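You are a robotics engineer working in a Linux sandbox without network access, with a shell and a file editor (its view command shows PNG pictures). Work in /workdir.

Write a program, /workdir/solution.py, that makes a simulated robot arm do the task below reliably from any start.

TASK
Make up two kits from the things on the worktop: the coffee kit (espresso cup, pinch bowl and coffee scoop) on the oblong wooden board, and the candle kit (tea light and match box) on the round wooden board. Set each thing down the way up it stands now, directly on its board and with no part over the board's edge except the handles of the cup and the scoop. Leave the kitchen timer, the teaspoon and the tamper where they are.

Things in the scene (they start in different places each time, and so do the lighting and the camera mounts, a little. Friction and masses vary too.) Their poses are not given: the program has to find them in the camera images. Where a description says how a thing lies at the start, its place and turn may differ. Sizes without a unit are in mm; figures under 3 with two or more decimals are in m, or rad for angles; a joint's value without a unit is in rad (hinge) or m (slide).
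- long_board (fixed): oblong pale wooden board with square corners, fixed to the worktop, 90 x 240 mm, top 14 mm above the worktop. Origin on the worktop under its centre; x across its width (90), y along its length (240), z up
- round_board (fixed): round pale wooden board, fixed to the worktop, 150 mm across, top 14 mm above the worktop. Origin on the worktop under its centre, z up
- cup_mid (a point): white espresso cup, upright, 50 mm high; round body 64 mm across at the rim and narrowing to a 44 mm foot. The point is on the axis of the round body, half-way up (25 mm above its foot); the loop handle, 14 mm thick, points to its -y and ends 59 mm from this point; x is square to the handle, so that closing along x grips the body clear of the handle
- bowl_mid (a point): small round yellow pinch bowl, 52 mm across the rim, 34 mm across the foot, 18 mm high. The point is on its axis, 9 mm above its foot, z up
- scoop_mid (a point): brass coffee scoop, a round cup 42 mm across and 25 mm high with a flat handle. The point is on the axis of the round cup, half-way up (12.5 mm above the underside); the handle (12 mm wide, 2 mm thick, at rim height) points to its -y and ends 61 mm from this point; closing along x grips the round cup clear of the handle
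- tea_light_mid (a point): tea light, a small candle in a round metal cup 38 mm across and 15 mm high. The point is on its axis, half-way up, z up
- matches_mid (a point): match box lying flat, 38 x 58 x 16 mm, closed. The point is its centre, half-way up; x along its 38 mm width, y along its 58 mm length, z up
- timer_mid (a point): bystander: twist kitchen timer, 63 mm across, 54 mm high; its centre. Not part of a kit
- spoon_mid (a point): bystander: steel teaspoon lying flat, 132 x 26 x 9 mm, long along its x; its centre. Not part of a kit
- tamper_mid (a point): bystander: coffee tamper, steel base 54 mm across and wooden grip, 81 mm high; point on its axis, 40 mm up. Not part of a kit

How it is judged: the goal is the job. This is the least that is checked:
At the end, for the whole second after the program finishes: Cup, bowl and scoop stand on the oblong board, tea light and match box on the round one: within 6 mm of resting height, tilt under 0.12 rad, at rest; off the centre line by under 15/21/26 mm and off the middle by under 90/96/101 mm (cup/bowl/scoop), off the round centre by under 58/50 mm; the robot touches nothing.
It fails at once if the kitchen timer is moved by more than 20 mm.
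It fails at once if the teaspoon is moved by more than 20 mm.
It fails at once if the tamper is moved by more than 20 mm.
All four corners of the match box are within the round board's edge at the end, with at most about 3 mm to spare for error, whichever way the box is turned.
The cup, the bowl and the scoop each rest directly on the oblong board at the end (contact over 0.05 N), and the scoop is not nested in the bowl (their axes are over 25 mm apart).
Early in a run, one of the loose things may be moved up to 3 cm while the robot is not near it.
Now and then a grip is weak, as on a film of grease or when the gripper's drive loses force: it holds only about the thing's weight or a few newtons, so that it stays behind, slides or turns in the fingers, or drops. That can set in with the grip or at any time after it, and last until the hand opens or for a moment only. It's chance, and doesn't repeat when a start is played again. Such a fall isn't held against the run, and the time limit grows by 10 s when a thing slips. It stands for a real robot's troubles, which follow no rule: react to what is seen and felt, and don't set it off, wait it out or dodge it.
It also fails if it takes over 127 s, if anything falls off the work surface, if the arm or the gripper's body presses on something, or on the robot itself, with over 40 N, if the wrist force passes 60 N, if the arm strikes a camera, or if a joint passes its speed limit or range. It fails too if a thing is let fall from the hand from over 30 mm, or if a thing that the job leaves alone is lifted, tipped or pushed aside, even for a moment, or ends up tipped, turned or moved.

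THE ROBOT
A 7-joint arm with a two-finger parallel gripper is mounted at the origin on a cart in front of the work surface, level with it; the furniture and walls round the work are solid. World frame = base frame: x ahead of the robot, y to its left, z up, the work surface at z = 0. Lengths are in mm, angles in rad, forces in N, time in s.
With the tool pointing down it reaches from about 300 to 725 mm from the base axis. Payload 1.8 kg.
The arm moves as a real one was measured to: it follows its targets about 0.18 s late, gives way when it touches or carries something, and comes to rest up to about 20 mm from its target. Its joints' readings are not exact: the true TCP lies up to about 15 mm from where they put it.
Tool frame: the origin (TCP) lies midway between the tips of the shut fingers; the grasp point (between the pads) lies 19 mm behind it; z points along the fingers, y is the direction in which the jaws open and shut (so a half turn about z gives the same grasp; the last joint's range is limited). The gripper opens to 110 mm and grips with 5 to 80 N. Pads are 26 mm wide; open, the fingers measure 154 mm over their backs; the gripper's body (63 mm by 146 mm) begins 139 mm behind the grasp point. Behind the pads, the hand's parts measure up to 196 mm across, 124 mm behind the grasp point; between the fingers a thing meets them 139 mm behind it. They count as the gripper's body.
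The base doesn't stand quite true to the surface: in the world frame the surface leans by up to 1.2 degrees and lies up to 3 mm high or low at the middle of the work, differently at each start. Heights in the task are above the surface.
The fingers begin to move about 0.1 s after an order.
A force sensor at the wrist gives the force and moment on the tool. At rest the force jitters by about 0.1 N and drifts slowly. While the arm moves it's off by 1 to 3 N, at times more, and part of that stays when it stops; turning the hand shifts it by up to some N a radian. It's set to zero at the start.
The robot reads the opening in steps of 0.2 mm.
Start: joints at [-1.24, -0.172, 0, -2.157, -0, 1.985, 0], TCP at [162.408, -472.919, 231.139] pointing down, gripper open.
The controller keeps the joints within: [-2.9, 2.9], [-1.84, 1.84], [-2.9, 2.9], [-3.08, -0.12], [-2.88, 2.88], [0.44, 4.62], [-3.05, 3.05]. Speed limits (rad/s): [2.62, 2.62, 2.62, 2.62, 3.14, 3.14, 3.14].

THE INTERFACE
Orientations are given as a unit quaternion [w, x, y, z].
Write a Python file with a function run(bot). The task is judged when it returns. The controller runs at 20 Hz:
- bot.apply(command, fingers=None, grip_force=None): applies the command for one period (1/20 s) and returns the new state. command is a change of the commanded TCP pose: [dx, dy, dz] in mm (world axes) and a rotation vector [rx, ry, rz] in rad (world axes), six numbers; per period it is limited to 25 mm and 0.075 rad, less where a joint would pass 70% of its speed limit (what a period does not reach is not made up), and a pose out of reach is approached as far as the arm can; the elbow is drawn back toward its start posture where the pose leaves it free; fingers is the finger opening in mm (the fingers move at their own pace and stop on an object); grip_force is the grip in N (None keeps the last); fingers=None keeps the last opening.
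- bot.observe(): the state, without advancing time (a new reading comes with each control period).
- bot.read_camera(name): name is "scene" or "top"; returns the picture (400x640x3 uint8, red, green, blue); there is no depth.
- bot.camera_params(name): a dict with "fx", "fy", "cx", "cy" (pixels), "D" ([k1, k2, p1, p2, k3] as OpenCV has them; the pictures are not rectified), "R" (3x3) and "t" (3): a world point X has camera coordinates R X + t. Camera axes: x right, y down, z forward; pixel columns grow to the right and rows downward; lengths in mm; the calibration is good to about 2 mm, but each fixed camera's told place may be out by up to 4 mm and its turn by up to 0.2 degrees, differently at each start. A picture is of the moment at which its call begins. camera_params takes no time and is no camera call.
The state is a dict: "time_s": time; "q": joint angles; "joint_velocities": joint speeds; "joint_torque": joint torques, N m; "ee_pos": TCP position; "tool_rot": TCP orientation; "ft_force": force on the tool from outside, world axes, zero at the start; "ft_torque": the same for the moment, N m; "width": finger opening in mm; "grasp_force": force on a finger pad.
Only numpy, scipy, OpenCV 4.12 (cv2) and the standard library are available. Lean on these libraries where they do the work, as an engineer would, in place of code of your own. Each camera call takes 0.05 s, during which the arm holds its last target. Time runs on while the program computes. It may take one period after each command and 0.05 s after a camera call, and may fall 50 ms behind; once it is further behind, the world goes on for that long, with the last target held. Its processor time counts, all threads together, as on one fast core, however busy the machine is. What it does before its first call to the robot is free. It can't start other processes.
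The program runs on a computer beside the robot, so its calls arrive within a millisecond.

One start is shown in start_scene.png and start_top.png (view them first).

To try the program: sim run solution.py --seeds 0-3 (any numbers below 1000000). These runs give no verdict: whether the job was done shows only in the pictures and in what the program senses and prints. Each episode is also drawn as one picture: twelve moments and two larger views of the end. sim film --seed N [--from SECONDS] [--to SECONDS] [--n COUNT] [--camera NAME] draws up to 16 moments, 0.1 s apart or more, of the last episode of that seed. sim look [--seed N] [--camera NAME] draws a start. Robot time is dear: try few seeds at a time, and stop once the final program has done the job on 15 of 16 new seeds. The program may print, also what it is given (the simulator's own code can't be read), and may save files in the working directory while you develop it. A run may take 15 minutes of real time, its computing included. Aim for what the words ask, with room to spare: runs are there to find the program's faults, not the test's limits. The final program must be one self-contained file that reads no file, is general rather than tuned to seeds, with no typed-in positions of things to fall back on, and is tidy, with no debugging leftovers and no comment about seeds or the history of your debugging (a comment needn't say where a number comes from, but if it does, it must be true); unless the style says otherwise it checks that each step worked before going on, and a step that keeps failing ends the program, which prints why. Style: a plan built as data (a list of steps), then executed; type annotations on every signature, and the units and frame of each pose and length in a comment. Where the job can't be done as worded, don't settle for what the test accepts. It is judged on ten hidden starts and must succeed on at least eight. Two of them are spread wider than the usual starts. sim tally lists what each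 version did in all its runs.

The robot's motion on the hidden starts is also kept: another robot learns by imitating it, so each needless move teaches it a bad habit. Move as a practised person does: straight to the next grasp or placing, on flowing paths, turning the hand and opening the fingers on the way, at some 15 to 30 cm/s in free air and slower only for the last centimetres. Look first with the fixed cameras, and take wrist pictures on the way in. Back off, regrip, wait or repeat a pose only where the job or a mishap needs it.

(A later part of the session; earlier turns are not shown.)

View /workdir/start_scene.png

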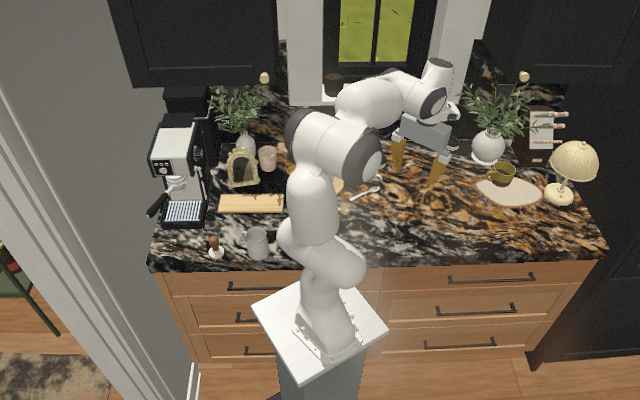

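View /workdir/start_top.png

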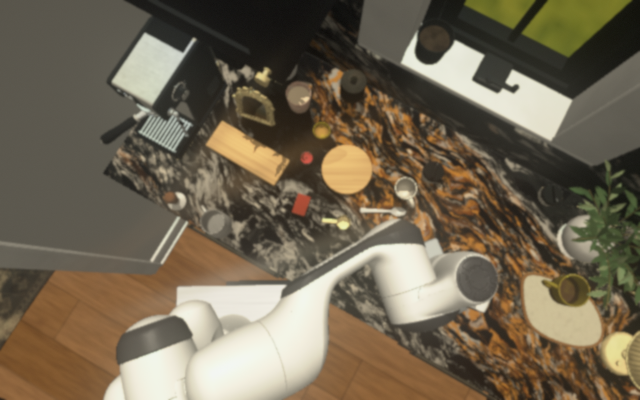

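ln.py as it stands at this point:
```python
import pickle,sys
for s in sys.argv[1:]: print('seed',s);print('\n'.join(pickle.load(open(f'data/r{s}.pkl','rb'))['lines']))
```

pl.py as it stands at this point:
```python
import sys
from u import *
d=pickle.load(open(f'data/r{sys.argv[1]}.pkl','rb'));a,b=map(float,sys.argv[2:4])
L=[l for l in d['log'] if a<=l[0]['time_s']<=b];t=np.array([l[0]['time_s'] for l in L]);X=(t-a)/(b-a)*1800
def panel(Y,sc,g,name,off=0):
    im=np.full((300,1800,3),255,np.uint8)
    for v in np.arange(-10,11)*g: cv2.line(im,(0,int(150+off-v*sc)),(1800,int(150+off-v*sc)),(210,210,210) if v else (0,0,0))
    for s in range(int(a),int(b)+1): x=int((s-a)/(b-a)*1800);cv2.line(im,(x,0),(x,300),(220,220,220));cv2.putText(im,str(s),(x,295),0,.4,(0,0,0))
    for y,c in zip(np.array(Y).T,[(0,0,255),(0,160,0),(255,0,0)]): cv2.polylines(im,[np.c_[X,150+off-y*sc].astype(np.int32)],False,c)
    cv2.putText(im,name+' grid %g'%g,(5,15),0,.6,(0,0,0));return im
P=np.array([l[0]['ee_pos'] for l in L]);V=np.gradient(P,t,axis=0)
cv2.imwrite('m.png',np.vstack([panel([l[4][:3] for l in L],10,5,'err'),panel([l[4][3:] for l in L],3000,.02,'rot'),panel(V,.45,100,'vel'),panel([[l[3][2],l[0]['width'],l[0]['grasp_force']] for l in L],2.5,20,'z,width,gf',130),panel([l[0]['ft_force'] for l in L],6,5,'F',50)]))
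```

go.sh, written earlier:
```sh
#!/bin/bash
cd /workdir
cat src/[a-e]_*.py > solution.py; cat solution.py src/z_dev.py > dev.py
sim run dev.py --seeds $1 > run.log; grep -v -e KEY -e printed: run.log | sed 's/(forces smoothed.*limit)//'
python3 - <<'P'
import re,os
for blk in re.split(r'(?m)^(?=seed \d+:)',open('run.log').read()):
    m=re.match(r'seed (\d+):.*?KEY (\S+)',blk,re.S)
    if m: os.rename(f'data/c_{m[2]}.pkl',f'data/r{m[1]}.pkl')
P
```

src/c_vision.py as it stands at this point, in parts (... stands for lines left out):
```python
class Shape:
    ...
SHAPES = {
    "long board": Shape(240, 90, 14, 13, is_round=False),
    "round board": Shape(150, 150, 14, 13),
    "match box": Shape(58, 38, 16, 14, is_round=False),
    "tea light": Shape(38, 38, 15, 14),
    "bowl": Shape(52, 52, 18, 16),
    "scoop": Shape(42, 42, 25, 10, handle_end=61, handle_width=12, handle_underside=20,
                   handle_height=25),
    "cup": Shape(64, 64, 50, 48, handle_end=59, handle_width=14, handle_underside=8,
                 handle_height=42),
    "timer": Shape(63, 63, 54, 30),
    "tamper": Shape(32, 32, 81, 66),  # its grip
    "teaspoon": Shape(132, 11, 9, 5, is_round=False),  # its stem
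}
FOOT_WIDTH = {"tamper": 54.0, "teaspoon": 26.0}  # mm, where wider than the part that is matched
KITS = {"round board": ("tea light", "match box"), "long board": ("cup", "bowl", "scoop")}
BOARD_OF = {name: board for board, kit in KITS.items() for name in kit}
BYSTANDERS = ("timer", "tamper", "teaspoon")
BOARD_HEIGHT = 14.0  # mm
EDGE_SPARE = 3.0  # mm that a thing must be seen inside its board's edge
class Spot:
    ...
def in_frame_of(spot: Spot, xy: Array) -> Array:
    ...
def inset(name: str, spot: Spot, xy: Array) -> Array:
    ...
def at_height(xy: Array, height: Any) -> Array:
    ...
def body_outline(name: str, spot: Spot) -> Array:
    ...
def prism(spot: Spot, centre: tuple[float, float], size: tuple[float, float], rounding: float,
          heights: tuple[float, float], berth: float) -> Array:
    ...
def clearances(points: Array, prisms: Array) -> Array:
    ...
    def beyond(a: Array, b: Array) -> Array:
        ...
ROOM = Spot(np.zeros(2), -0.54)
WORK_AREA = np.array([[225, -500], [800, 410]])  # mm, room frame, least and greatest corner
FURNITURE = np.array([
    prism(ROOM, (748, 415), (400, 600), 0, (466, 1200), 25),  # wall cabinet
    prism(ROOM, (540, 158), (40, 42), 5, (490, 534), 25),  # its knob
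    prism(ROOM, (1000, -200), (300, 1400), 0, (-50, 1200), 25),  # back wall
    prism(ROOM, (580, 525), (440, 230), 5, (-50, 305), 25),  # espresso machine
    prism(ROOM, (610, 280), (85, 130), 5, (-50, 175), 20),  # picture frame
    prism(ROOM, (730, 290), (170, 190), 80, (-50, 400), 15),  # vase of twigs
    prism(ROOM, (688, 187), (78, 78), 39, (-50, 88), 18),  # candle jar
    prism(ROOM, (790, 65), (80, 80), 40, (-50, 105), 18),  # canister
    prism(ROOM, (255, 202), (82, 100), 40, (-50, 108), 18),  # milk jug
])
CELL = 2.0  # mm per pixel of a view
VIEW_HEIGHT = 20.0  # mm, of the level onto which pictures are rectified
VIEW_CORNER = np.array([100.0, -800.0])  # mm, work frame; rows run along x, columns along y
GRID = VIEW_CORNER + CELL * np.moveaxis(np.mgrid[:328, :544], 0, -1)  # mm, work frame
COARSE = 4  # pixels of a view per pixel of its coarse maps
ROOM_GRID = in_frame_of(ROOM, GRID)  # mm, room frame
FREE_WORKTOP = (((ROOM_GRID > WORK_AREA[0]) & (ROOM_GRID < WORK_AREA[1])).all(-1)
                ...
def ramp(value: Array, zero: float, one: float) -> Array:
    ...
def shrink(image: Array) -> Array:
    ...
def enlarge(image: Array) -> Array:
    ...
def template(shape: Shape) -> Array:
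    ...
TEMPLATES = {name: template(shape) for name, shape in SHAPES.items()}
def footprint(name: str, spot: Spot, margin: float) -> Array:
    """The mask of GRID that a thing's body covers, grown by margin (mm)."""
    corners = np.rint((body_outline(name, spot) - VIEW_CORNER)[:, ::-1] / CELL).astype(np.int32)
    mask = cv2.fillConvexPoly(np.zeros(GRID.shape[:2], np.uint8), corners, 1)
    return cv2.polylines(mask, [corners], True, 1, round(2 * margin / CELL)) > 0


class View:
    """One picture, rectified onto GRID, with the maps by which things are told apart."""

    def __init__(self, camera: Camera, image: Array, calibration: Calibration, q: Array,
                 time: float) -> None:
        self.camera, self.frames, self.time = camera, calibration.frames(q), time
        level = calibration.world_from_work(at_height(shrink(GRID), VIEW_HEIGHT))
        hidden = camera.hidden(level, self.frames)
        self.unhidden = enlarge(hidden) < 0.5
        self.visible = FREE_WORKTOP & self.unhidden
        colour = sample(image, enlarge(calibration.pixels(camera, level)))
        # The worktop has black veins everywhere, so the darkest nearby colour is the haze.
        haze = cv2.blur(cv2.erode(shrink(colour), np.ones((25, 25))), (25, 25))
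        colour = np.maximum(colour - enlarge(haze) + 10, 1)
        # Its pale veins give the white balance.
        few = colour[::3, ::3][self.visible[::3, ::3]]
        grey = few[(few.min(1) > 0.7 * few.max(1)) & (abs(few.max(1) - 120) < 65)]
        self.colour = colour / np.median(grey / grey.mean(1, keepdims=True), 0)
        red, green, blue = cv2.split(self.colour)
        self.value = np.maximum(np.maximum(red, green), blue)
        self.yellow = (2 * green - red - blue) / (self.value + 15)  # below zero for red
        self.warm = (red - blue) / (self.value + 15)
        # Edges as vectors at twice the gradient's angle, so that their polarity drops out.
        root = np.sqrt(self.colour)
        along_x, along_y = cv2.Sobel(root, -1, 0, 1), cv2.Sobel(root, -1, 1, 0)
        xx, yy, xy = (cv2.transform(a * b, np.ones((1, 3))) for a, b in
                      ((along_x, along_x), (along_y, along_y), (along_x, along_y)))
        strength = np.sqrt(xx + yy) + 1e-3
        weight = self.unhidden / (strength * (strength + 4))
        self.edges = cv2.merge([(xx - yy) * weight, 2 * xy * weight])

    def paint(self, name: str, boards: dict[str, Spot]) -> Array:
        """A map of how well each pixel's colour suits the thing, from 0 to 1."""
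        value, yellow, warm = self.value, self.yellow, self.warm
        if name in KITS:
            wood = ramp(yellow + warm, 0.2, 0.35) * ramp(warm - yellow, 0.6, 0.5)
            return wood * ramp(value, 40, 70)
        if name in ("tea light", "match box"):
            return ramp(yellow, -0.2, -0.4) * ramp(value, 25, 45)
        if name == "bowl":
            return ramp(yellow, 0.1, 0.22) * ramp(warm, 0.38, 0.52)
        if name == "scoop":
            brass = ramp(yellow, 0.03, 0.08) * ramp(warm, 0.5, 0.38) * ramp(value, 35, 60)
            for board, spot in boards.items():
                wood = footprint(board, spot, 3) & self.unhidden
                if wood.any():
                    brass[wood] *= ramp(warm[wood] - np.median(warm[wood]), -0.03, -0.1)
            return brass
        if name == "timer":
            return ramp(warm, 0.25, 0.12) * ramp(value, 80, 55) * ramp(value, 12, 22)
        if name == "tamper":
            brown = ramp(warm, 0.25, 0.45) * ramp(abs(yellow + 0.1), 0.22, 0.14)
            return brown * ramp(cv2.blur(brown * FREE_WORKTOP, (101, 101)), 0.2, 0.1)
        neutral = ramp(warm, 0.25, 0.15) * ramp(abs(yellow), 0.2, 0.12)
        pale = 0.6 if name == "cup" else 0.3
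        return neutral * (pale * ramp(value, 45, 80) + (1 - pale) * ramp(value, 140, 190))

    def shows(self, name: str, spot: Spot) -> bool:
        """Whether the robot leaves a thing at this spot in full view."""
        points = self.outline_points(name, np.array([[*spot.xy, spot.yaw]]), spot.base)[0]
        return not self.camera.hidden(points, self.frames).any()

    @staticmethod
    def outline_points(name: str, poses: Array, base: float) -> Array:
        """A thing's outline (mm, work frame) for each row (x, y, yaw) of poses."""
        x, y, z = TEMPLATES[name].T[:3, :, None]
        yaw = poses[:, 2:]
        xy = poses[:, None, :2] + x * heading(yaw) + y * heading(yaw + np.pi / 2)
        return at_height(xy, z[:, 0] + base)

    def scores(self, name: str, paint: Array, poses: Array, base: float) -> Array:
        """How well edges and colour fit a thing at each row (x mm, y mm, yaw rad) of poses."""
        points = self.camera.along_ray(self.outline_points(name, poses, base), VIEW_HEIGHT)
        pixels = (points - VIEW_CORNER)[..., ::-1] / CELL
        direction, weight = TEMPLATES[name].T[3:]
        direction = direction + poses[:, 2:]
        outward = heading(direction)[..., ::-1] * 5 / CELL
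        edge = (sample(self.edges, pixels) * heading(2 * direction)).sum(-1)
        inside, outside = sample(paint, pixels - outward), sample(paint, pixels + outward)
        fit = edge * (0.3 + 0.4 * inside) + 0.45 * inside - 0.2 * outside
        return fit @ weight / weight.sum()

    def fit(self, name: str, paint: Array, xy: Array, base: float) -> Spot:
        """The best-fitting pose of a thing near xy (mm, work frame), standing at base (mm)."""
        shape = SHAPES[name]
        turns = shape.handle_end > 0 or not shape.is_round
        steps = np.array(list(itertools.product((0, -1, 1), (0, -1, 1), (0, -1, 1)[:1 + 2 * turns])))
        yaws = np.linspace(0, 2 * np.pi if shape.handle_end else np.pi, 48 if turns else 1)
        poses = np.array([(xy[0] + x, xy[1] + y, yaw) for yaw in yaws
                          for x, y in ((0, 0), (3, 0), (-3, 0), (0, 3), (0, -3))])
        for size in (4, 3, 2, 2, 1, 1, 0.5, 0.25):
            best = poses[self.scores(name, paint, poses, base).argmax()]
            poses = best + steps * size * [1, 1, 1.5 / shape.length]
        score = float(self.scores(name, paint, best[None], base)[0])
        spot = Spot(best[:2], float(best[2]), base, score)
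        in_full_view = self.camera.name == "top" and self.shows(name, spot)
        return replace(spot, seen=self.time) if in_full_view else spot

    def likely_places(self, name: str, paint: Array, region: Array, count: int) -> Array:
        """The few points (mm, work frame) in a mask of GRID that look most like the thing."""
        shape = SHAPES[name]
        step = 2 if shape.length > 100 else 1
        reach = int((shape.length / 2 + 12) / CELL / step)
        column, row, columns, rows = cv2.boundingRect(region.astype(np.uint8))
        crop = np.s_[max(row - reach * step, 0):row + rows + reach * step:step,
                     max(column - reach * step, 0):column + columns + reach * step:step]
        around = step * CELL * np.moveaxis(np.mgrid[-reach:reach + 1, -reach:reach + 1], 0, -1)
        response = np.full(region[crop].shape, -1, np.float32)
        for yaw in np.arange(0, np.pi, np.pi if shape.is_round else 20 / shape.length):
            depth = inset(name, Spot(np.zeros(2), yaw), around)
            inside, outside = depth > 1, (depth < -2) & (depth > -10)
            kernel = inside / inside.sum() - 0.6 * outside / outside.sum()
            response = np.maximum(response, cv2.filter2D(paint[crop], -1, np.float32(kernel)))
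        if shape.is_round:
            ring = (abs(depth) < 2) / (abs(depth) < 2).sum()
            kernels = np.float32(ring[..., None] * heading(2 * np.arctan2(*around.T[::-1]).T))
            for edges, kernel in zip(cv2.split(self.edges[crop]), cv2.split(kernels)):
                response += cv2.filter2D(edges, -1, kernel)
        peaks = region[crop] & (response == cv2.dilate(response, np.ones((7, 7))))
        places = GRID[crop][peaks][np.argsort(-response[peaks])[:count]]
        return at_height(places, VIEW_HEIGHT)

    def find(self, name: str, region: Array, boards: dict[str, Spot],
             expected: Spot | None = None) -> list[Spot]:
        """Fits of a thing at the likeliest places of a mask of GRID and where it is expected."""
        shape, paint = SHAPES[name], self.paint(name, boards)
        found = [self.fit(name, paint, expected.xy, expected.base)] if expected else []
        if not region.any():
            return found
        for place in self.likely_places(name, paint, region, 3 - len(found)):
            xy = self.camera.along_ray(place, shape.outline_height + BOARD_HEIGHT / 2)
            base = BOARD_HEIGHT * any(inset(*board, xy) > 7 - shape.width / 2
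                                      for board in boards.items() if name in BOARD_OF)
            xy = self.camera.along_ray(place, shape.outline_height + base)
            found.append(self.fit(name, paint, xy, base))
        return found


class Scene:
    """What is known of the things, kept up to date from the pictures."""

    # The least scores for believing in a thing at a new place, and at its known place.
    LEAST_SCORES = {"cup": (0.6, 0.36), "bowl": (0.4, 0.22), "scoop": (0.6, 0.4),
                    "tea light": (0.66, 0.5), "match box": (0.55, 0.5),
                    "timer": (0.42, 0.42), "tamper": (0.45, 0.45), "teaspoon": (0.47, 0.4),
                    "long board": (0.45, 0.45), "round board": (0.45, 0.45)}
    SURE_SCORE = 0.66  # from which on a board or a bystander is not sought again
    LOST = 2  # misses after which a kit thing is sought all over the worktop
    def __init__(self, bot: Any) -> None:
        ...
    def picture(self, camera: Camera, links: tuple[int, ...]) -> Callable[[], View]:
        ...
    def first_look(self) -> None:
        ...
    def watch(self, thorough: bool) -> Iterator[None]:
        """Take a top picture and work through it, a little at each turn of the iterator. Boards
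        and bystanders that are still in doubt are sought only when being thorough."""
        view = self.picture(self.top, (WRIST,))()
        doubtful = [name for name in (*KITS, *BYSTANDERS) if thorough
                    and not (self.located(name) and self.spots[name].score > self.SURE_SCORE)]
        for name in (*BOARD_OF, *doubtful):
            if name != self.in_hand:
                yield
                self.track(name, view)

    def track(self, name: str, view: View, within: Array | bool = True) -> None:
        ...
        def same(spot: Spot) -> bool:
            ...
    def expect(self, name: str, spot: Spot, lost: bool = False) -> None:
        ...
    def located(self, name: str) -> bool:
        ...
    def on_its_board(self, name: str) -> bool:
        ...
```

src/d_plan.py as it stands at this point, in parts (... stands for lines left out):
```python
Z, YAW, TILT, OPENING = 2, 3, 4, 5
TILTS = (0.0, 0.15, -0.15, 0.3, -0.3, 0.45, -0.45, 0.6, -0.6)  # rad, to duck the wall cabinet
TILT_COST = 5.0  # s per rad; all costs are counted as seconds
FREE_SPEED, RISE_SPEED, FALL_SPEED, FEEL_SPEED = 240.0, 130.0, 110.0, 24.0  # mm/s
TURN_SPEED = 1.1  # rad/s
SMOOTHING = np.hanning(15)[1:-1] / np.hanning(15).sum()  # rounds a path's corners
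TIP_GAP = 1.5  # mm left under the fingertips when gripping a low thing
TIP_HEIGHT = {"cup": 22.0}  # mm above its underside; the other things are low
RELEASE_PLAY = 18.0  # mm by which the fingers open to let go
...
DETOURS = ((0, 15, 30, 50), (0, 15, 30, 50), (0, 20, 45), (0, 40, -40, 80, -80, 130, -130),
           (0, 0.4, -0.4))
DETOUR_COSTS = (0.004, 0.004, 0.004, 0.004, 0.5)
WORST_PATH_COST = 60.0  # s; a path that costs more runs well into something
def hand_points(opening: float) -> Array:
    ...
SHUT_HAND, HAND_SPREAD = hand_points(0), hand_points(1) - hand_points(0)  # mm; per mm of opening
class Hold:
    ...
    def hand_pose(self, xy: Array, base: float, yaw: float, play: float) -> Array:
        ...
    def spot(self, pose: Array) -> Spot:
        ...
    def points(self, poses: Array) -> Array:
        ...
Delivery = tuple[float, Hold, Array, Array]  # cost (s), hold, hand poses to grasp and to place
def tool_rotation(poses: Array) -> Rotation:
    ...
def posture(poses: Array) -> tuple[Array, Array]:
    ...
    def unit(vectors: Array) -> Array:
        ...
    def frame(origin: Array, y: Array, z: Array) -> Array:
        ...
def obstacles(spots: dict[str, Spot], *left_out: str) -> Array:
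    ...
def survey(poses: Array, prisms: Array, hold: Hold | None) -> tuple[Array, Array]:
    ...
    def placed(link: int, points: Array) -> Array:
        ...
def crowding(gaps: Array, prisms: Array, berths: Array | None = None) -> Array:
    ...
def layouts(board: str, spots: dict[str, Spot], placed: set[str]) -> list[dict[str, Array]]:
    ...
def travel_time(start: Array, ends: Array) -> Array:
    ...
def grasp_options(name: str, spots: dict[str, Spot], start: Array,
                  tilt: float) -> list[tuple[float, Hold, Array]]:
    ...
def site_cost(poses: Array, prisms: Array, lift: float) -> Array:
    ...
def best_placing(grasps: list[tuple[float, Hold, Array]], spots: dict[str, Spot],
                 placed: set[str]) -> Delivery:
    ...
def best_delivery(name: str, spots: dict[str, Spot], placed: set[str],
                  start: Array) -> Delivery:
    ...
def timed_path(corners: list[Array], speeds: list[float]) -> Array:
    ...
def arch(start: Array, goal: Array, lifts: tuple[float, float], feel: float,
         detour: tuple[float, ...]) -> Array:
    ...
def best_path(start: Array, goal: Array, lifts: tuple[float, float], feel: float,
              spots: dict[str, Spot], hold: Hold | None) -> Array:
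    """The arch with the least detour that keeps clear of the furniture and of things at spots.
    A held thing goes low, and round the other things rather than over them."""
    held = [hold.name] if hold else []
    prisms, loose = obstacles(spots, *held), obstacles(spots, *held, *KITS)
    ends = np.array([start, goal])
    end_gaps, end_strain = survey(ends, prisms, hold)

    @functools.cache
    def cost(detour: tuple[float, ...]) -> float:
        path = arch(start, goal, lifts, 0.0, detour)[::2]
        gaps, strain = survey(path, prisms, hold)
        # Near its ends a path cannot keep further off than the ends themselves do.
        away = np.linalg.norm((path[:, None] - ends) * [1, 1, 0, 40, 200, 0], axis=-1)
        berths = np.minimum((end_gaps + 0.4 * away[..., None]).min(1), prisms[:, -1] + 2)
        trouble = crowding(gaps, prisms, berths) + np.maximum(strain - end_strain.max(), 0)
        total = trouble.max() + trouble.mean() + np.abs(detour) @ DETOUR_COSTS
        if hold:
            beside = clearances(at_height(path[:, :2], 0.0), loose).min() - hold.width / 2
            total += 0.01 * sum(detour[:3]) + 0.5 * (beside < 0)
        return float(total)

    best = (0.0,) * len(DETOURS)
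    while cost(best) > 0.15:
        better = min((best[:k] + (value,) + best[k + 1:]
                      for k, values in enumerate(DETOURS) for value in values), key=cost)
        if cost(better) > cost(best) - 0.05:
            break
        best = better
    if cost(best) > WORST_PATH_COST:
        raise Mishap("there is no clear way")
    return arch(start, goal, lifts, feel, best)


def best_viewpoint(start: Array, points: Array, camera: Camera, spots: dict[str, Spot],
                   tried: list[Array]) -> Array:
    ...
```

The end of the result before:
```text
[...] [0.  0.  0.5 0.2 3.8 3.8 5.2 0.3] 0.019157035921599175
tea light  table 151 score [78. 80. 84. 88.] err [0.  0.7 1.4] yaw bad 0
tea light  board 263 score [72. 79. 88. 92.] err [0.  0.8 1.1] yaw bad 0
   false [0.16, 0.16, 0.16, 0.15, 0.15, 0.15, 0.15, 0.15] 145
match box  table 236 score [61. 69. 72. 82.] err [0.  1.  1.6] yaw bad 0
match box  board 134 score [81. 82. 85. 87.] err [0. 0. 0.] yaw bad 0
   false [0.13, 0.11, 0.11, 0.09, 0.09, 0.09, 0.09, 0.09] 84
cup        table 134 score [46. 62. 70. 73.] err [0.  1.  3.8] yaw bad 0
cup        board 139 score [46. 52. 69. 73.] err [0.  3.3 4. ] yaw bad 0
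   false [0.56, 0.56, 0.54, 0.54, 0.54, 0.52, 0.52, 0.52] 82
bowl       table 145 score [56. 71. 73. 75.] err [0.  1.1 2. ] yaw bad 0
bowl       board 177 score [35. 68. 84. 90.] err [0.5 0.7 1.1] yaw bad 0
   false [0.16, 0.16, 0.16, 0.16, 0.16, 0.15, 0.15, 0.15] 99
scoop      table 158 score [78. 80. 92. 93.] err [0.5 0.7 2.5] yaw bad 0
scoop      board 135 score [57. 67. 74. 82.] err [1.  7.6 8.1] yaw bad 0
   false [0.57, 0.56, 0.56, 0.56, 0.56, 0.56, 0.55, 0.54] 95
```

```bash
cd /workdir; python3 - <<'E'
def sub(t,a,b):
    assert a in t,a
    return t.replace(a,b)
t=open('src/c_vision.py').read()
t=sub(t,'"cup": (0.6, 0.36)','"cup": (0.62, 0.38)');t=sub(t,'"scoop": (0.6, 0.4)','"scoop": (0.65, 0.42)')
t=sub(t,'''        doubtful = [name for name in (*KITS, *BYSTANDERS) if thorough
''','''        doubtful = [name for name in (*KITS, *BYSTANDERS) if name not in self.spots or thorough
''')
t=sub(t,"that are still in doubt are sought only when being thorough","that were seen poorly are sought again only when being thorough")
open('src/c_vision.py','w').write(t)
t=open('src/d_plan.py').read()
t=sub(t,'''    while cost(best) > 0.15:
        better = min((best[:k] + (value,) + best[k + 1:]
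                      for k, values in enumerate(DETOURS) for value in values), key=cost)
''','''    while cost(best) > price(best) + 0.25:
        variants = [best[:k] + (value,) + best[k + 1:]
                    for k, values in enumerate(DETOURS) for value in values]
        better = min((detour for detour in variants if price(detour) < cost(best)), key=cost)
''')
t=sub(t,'''    @functools.cache
''','''    def price(detour: tuple[float, ...]) -> float:
        return np.abs(detour) @ DETOUR_COSTS + 0.01 * sum(detour[:3]) * len(held)

    @functools.cache
''')
t=sub(t,"trouble.mean() + np.abs(detour) @ DETOUR_COSTS","trouble.mean() + price(detour)")
t=sub(t,"total += 0.01 * sum(detour[:3]) + 0.5 * (beside < 0)","total += 0.5 * (beside < 0)")
open('src/d_plan.py','w').write(t)
E
./go.sh 10,14,26,39,100,101,102,103
```

```text
seed 10: ran (37.45 s, 2.85 s of it while the program computed)
  peaks : {'wrist_N': 8.43, 'joint_speed': 0.7}
    Could not carry the tea light: the grip is weak.
    Both kits are made up.
    err ['MOVED match box 17 t1.1-6.4', 'tea light 3.5', 'bowl 2.4', 'match box 0.5', 'cup 2.7', 'scoop 7.7']
    margin {'tea light': 15.4, 'match box': 14.0, 'cup': 11.5, 'bowl': 16.2, 'scoop': 17.4}
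    furn 19 (#7) q5 0.63 q6 2.82 q7 2.46 tilt 0.30 track 13.4 looks 1
seed 14: ran (36.88 s, 2.83 s of it while the program computed)
  peaks : {'wrist_N': 8.89, 'joint_speed': 0.49}
    Could not carry the tea light: the grip is weak.
    Both kits are made up.
    err ['MOVED match box 15 t4.3-4.9', 'cup 2.5', 'bowl 4.3', 'tea light 3.6', 'scoop 2.0', 'match box 1.1']
    margin {'tea light': 17.6, 'match box': 20.4, 'cup': 10.7, 'bowl': 19.0, 'scoop': 21.4}
    furn 23 (#0) q5 0.17 q6 2.66 q7 2.34 tilt 0.15 track 7.7 looks 1
seed 26: ran (34.09 s, 2.34 s of it while the program computed)
  peaks : {'wrist_N': 11.27, 'joint_speed': 0.38}
    Both kits are made up.
    err ['tea light 3.1', 'cup 1.0', 'bowl 3.8', 'match box 2.7', 'scoop 4.5']
    margin {'tea light': 17.3, 'match box': 23.5, 'cup': 11.8, 'bowl': 18.8, 'scoop': 19.8}
    furn 19 (#1) q5 0.25 q6 2.66 q7 1.47 tilt 0.15 track 9.5 looks 1
seed 39: ran (31.29 s, 2.34 s of it while the program computed)
  peaks : {'wrist_N': 10.12, 'joint_speed': 0.33}
    Both kits are made up.
    err ['MOVED scoop 20 t5.0-6.5', 'cup 2.1', 'scoop 3.7', 'tea light 1.6', 'match box 2.1', 'bowl 0.5']
    margin {'tea light': 18.6, 'match box': 17.4, 'cup': 9.4, 'bowl': 18.8, 'scoop': 19.8}
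    furn 15 (#0) q5 0.35 q6 2.71 q7 1.87 tilt 0.15 track 7.3 looks 1
seed 100: ran (35.46 s, 3.01 s of it while the program computed)
  peaks : {'wrist_N': 10.22, 'joint_speed': 0.58}
    Both kits are made up.
    err ['tea light 11.8', 'match box 2.0', 'bowl 4.3', 'cup 2.5', 'scoop 4.9']
    margin {'tea light': 19.4, 'match box': 20.6, 'cup': 12.1, 'bowl': 14.0, 'scoop': 20.7}
    furn 22 (#8) q5 0.28 q6 2.81 q7 1.70 tilt 0.15 track 8.1 looks 1
seed 101: ran (35.8 s, 2.5 s of it while the program computed)
  peaks : {'wrist_N': 7.91, 'joint_speed': 0.39}
    Could not carry the tea light: the grip is weak.
    Both kits are made up.
    err ['bowl 2.1', 'tea light 2.9', 'cup 1.0', 'match box 3.9', 'scoop 4.2']
    margin {'tea light': 17.7, 'match box': 23.3, 'cup': 12.8, 'bowl': 18.0, 'scoop': 21.0}
    furn 24 (#1) q5 0.13 q6 2.71 q7 2.43 tilt 0.02 track 6.7 looks 1
seed 102: ran (36.38 s, 2.53 s of it while the program computed)
  peaks : {'wrist_N': 9.19, 'joint_speed': 0.41}
    Could not carry the bowl: the grip is weak.
    Both kits are made up.
    err ['match box 5.6', 'bowl 3.1', 'tea light 3.0', 'scoop 4.9', 'cup 3.4']
    margin {'tea light': 24.5, 'match box': 11.4, 'cup': 12.7, 'bowl': 16.9, 'scoop': 19.9}
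    furn 26 (#0) q5 0.13 q6 2.66 q7 2.40 tilt 0.02 track 6.2 looks 1
seed 103: ran (35.35 s, 3.2 s of it while the program computed)
  peaks : {'wrist_N': 9.1, 'joint_speed': 0.32}
    Both kits are made up.
    err ['MOVED match box 26 t2.2-6.6', 'bowl 2.4', 'tea light 1.0', 'cup 1.5', 'scoop 1.3', 'match box 3.0']
    margin {'tea light': 18.3, 'match box': 16.9, 'cup': 12.3, 'bowl': 17.6, 'scoop': 23.0}
    furn 10 (#4) q5 0.69 q6 2.78 q7 2.18 tilt 0.45 track 7.5 looks 1
seed 10 drawn, picture: /workdir/pics/film_69_10.png
seed 14 drawn, picture: /workdir/pics/film_69_14.png
seed 26 drawn, picture: /workdir/pics/film_69_26.png
seed 39 drawn, picture: /workdir/pics/film_69_39.png
seed 100 drawn, picture: /workdir/pics/film_69_100.png
seed 101 drawn, picture: /workdir/pics/film_69_101.png
seed 102 drawn, picture: /workdir/pics/film_69_102.png
seed 103 drawn, picture: /workdir/pics/film_69_103.png
8 run
```

```bash
cd /workdir; python3 - <<'E'
import pickle,numpy as np
np.set_printoptions(suppress=True,precision=2,linewidth=200)
for s in (10,14,101,102):
    d=pickle.load(open(f'data/r{s}.pkl','rb'));e=[e for e in d['ev'] if e[0]=='carry' and e[3]-e[2]<1.3][0]
    print(s,e);print(' '.join('%.2f:z%.0f/w%.0f/g%.1f/F%.0f'%(l[0]['time_s'],l[0]['ee_pos'][2],l[0]['width'],l[0]['grasp_force'],l[0]['ft_force'][2]) for l in d['log'] if e[2]-.3<l[0]['time_s']<e[3]+.6))
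for s in (10,100):
  d=pickle.load(open(f'data/r{s}.pkl','rb'));V=np.array([l[0]['joint_velocities'] for l in d['log']]);i=abs(V).max(1).argmax()
  for l in d['log'][i-6:i+6]: print('%.2f'%l[0]['time_s'],l[0]['joint_velocities'],l[3],l[4][:3])
E
python3 ln.py 100 | head -24; python3 pl.py 103 14 35
```

View /workdir/m.png

```text
10 ('carry', ('tea light',), 4.2833, 4.8667)
4.03:z6/w57/g0.0/F-0 4.08:z6/w51/g0.0/F0 4.13:z6/w44/g0.0/F-0 4.18:z6/w38/g0.0/F-0 4.23:z6/w35/g15.0/F1 4.28:z6/w35/g15.0/F1 4.42:z6/w35/g4.4/F0 4.47:z6/w37/g0.8/F0 4.52:z6/w37/g0.4/F0 4.57:z6/w37/g0.4/F-0 4.62:z6/w37/g0.4/F-0 4.67:z6/w37/g0.4/F-0 4.72:z6/w37/g0.5/F-1 4.77:z6/w37/g0.4/F-0 4.82:z6/w46/g0.0/F-0 4.87:z6/w52/g0.0/F-0 4.92:z6/w55/g0.0/F-0 4.97:z6/w56/g0.0/F-0 5.02:z6/w49/g0.0/F-0 5.07:z6/w42/g0.0/F-0 5.12:z6/w35/g5.5/F-0 5.17:z6/w34/g15.6/F-0 5.22:z6/w34/g15.6/F-0 5.37:z6/w34/g15.6/F-1 5.42:z6/w34/g15.6/F-1
14 ('carry', ('tea light',), 17.1167, 17.7667)
16.87:z7/w57/g0.0/F0 16.92:z7/w51/g0.0/F0 16.97:z7/w44/g0.0/F0 17.02:z7/w38/g0.0/F0 17.07:z7/w35/g15.1/F0 17.12:z7/w35/g15.1/F0 17.17:z7/w35/g15.1/F0 17.22:z7/w34/g11.2/F0 17.32:z7/w37/g0.6/F-1 17.37:z7/w37/g0.5/F-1 17.42:z8/w37/g0.5/F-0 17.47:z10/w37/g0.5/F-0 17.52:z11/w37/g0.5/F0 17.57:z13/w37/g0.5/F0 17.62:z14/w37/g0.5/F-0 17.67:z14/w37/g0.5/F1 17.72:z14/w46/g0.0/F1 17.77:z12/w52/g0.0/F0 17.82:z10/w55/g0.0/F-0 17.87:z8/w56/g0.0/F-0 17.92:z6/w49/g0.5/F0 17.97:z5/w42/g1.3/F2 18.02:z6/w35/g6.5/F0 18.07:z6/w34/g15.0/F-0 18.12:z6/w34/g15.0/F-1 18.17:z6/w34/g15.0/F-0 18.22:z6/w34/g15.0/F-0 18.27:z6/w34/g15.0/F-0 18.32:z6/w34/g15.0/F-0
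101 ('carry', ('tea light',), 10.5, 11.1083)
10.25:z3/w57/g0.0/F-0 10.30:z3/w51/g0.0/F0 10.35:z3/w44/g0.0/F0 10.40:z3/w38/g0.0/F0 10.45:z3/w35/g15.4/F1 10.50:z3/w35/g15.4/F1 10.66:z3/w36/g2.4/F-0 10.71:z3/w37/g0.6/F-1 10.76:z3/w37/g0.5/F-0 10.81:z3/w37/g0.4/F-0 10.86:z3/w37/g0.4/F-0 10.91:z3/w37/g0.4/F-0 10.96:z3/w37/g0.4/F-0 11.01:z3/w37/g0.4/F-0 11.06:z3/w46/g0.0/F-0 11.11:z3/w52/g0.0/F-0 11.16:z3/w55/g0.0/F-0 11.21:z3/w56/g0.0/F-0 11.26:z3/w49/g0.0/F-0 11.31:z3/w42/g0.0/F-0 11.36:z3/w35/g6.0/F-0 11.41:z3/w34/g15.6/F-0 11.46:z3/w34/g15.6/F-0 11.62:z3/w34/g15.7/F-0 11.68:z3/w34/g15.6/F-0
102 ('carry', ('bowl',), 11.0417, 11.7417)
10.79:z4/w71/g0.0/F-0 10.84:z4/w65/g0.0/F0 10.89:z4/w58/g0.0/F-0 10.94:z4/w52/g0.0/F-0 10.99:z4/w47/g15.0/F-0 11.04:z4/w47/g15.0/F0 11.09:z4/w47/g15.0/F0 11.14:z4/w47/g15.0/F1 11.24:z4/w47/g3.7/F-0 11.29:z4/w47/g3.5/F-1 11.34:z5/w47/g3.5/F-1 11.39:z6/w47/g3.5/F-1 11.44:z7/w47/g3.5/F-0 11.49:z9/w47/g3.5/F0 11.54:z10/w47/g3.5/F-0 11.59:z11/w47/g3.5/F0 11.64:z11/w57/g0.0/F0 11.69:z10/w65/g0.0/F0 11.74:z8/w68/g0.0/F0 11.79:z6/w69/g0.0/F-0 11.84:z5/w70/g0.0/F-1 11.89:z4/w64/g0.0/F-1 11.94:z3/w58/g0.8/F1 11.99:z3/w51/g0.5/F1 12.04:z3/w45/g15.1/F1 12.09:z3/w45/g15.0/F1 12.14:z3/w45/g15.0/F1 12.19:z3/w45/g15.0/F1 12.24:z3/w45/g15.0/F-0 12.29:z4/w45/g15.0/F-1
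30.55 [-0.19  0.01 -0.    0.03  0.43  0.22 -1.41] [ 525.06 -228.57   43.84   -0.87   -0.3    42.  ] [ 2.67 -4.39  3.16]
30.60 [-0.24  0.    0.02  0.06  0.58  0.24 -1.74] [ 529.36 -233.47   45.92   -0.81   -0.3    42.  ] [ 4.81 -5.4   4.49]
30.65 [-0.33  0.02  0.1   0.11  0.72  0.24 -1.97] [ 533.67 -238.38   47.82   -0.76   -0.3    42.  ] [ 6.14 -6.22  5.01]
30.70 [-0.42  0.05  0.19  0.16  0.81  0.22 -2.09] [ 537.98 -243.29   49.54   -0.7    -0.3    42.  ] [ 6.58 -6.49  4.59]
30.75 [-0.49  0.08  0.26  0.21  0.86  0.18 -2.16] [ 542.29 -248.2    51.04   -0.65   -0.3    42.  ] [ 6.3  -6.28  3.39]
30.80 [-0.55  0.12  0.33  0.25  0.88  0.15 -2.19] [ 546.6  -253.1    52.33   -0.59   -0.3    42.  ] [ 5.56 -5.53  1.87]
30.85 [-0.6   0.16  0.39  0.28  0.89  0.11 -2.2 ] [ 550.91 -258.01   53.38   -0.54   -0.3    42.  ] [ 4.68 -4.42  0.39]
30.95 [-0.63  0.24  0.44  0.33  0.82  0.03 -1.94] [ 555.22 -262.92   54.19   -0.48   -0.3    42.  ] [ 3.9  -3.23 -0.73]
31.00 [-0.52  0.24  0.35  0.31  0.56 -0.   -1.49] [ 563.84 -272.73   55.04   -0.37   -0.3    42.  ] [ 3.   -1.3  -1.38]
31.05 [-0.55  0.26  0.42  0.31  0.61  0.   -1.64] [ 568.15 -277.64   55.1    -0.32   -0.3    42.  ] [ 3.46 -0.48 -0.87]
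31.10 [-0.63  0.29  0.51  0.34  0.68 -0.   -1.85] [ 572.45 -282.55   54.9    -0.26   -0.3    42.  ] [ 4.22 -0.59 -0.1 ]
31.15 [-0.7   0.33  0.58  0.41  0.69 -0.08 -1.98] [ 576.76 -287.46   54.45   -0.21   -0.3    42.  ] [ 4.25 -1.68  0.67]
9.35 [-0.   -0.07 -0.21  0.    0.07 -0.08 -0.89] [469.66 -93.77  46.71  -0.92   0.    57.51] [-0.68  1.8  -0.93]
9.40 [ 0.   -0.04 -0.2   0.    0.03 -0.03 -0.84] [ 466.72 -108.62   47.6    -0.82    0.     58.5 ] [-0.52  0.89  0.53]
9.45 [-0.01 -0.02 -0.2   0.    0.03  0.   -1.16] [ 465.16 -116.43   47.67   -0.76    0.     59.15] [-0.77 -0.66  1.01]
9.50 [-0.04 -0.01 -0.2   0.    0.05  0.   -1.43] [ 463.6  -124.3    47.65   -0.71    0.     59.94] [-1.49 -2.9   1.19]
9.55 [-0.08 -0.01 -0.22  0.    0.08  0.   -1.63] [ 462.04 -132.17   47.57   -0.65    0.     60.89] [-2.25 -5.19  1.23]
9.60 [-0.12 -0.   -0.24  0.    0.08  0.   -1.78] [ 460.48 -140.03   47.44   -0.6     0.     61.96] [-2.69 -6.83  1.25]
9.65 [-0.17  0.   -0.26  0.    0.07 -0.   -1.8 ] [ 458.91 -147.9    47.24   -0.54    0.     63.12] [-2.7  -7.38  1.19]
9.70 [-0.2   0.   -0.26  0.01  0.02 -0.   -1.69] [ 457.35 -155.77   46.98   -0.49    0.     64.28] [-2.19 -6.42  1.16]
9.75 [-0.21  0.   -0.24  0.05  0.   -0.03 -1.57] [ 455.79 -163.63   46.65   -0.43    0.     65.36] [-1.31 -4.13  0.98]
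9.80 [-0.2   0.03 -0.21  0.1  -0.   -0.08 -1.49] [ 454.23 -171.5    46.25   -0.38    0.     66.28] [-0.5 -1.2  0.4]
9.90 [-0.17  0.09 -0.13  0.14  0.   -0.06 -1.23] [ 452.67 -179.36   45.77   -0.32    0.     67.  ] [ 0.23  0.87 -0.53]
9.95 [-0.14  0.1  -0.09  0.12 -0.   -0.02 -1.03] [ 449.54 -195.1    44.61   -0.21    0.     67.79] [-0.    2.6  -2.34]
seed 100
  0.1    see round board top [475.26 -31.41] yaw 0.00 sc 0.98 base 0 
  0.2    see long board top [ 509.95 -369.67] yaw 0.74 sc 0.83 base 0 
  0.2    see tea light top [ 484.56 -520.75] yaw 0.00 sc 0.85 base 0 
  0.3    see match box top [ 434.34 -271.63] yaw 0.32 sc 0.88 base 0 
  0.4    see bowl top [ 471.51 -173.8 ] yaw 0.00 sc 0.91 base 0 
  0.4    see scoop top [ 383.34 -353.84] yaw 5.48 sc 0.90 base 0 
  0.4    see timer top [ 381.14 -576.46] yaw 0.00 sc 0.58 base 0 
  0.4    see tamper top [383.17 160.68] yaw 0.00 sc 0.65 base 0 
  0.6    see teaspoon scene [ 319.98 -436.77] yaw 1.45 sc 0.76 base 0 
  0.9 make_plan  [ 164.67 -471.59  226.61   -1.21    0.02  110.52] F [0. 0. 0.] gf 0.0 
  3.9 reach_for tea light [ 484.46 -521.31   -0.05   -1.21   -0.     68.04] F [-0.35  1.02  4.03] gf 2.5 ahead 0.0 below 1.5
  4.4 grip tea light [ 484.57 -522.08    0.42   -1.21   -0.     33.66] F [-0.56  0.05  1.13] gf 14.8 ahead -1.2 below 0.4
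  7.8 carry tea light [475.74 -69.05  14.31  -1.1    0.    33.66] F [-1.63 -0.88  5.42] gf 15.0 
  8.2    see cup top [ 304.47 -281.21] yaw 0.77 sc 0.68 base 0 
  8.3    see teaspoon top [ 317.53 -435.65] yaw 1.40 sc 0.82 base 0 ('d', array([-2.45,  1.12]), 'dyaw -0.05 last -inf')
  8.3 let_go_of tea light [475.96 -68.01  14.67  -1.1    0.    54.36] F [-0.25 -0.06  0.19] gf 0.0 
  8.6 make_plan  [475.96 -68.01  14.67  -1.1    0.    54.36] F [-0.25 -0.06  0.19] gf 0.0 
 11.2 reach_for match box [ 434.51 -272.48   -0.11    0.32   -0.     68.04] F [-1.01  1.54  8.12] gf 5.1 ahead 0.0 below 1.5
 11.6 grip match box [ 435.27 -272.93    0.8     0.32   -0.     37.44] F [ 0.47  0.38 -0.48] gf 15.0 ahead -0.5 below 0.8
 14.1 carry match box [477.    -6.89  14.57   0.22  -0.    37.44] F [-4.12 -0.41 12.11] gf 15.8 
 14.5 let_go_of match box [477.6   -6.45  14.85   0.23  -0.    52.56] F [-0.61 -0.7   1.15] gf 0.4 
 16.9 reach_for bowl [ 470.22 -176.81    1.59    1.28    0.15   82.08] F [-0.79  0.15  1.01] gf 0.8 ahead 1.9 below 3.4
 17.3 grip bowl [ 471.82 -177.02    2.3     1.28    0.15   46.98] F [-0.36  0.19  0.4 ] gf 15.0 ahead 2.5 below 2.3
```

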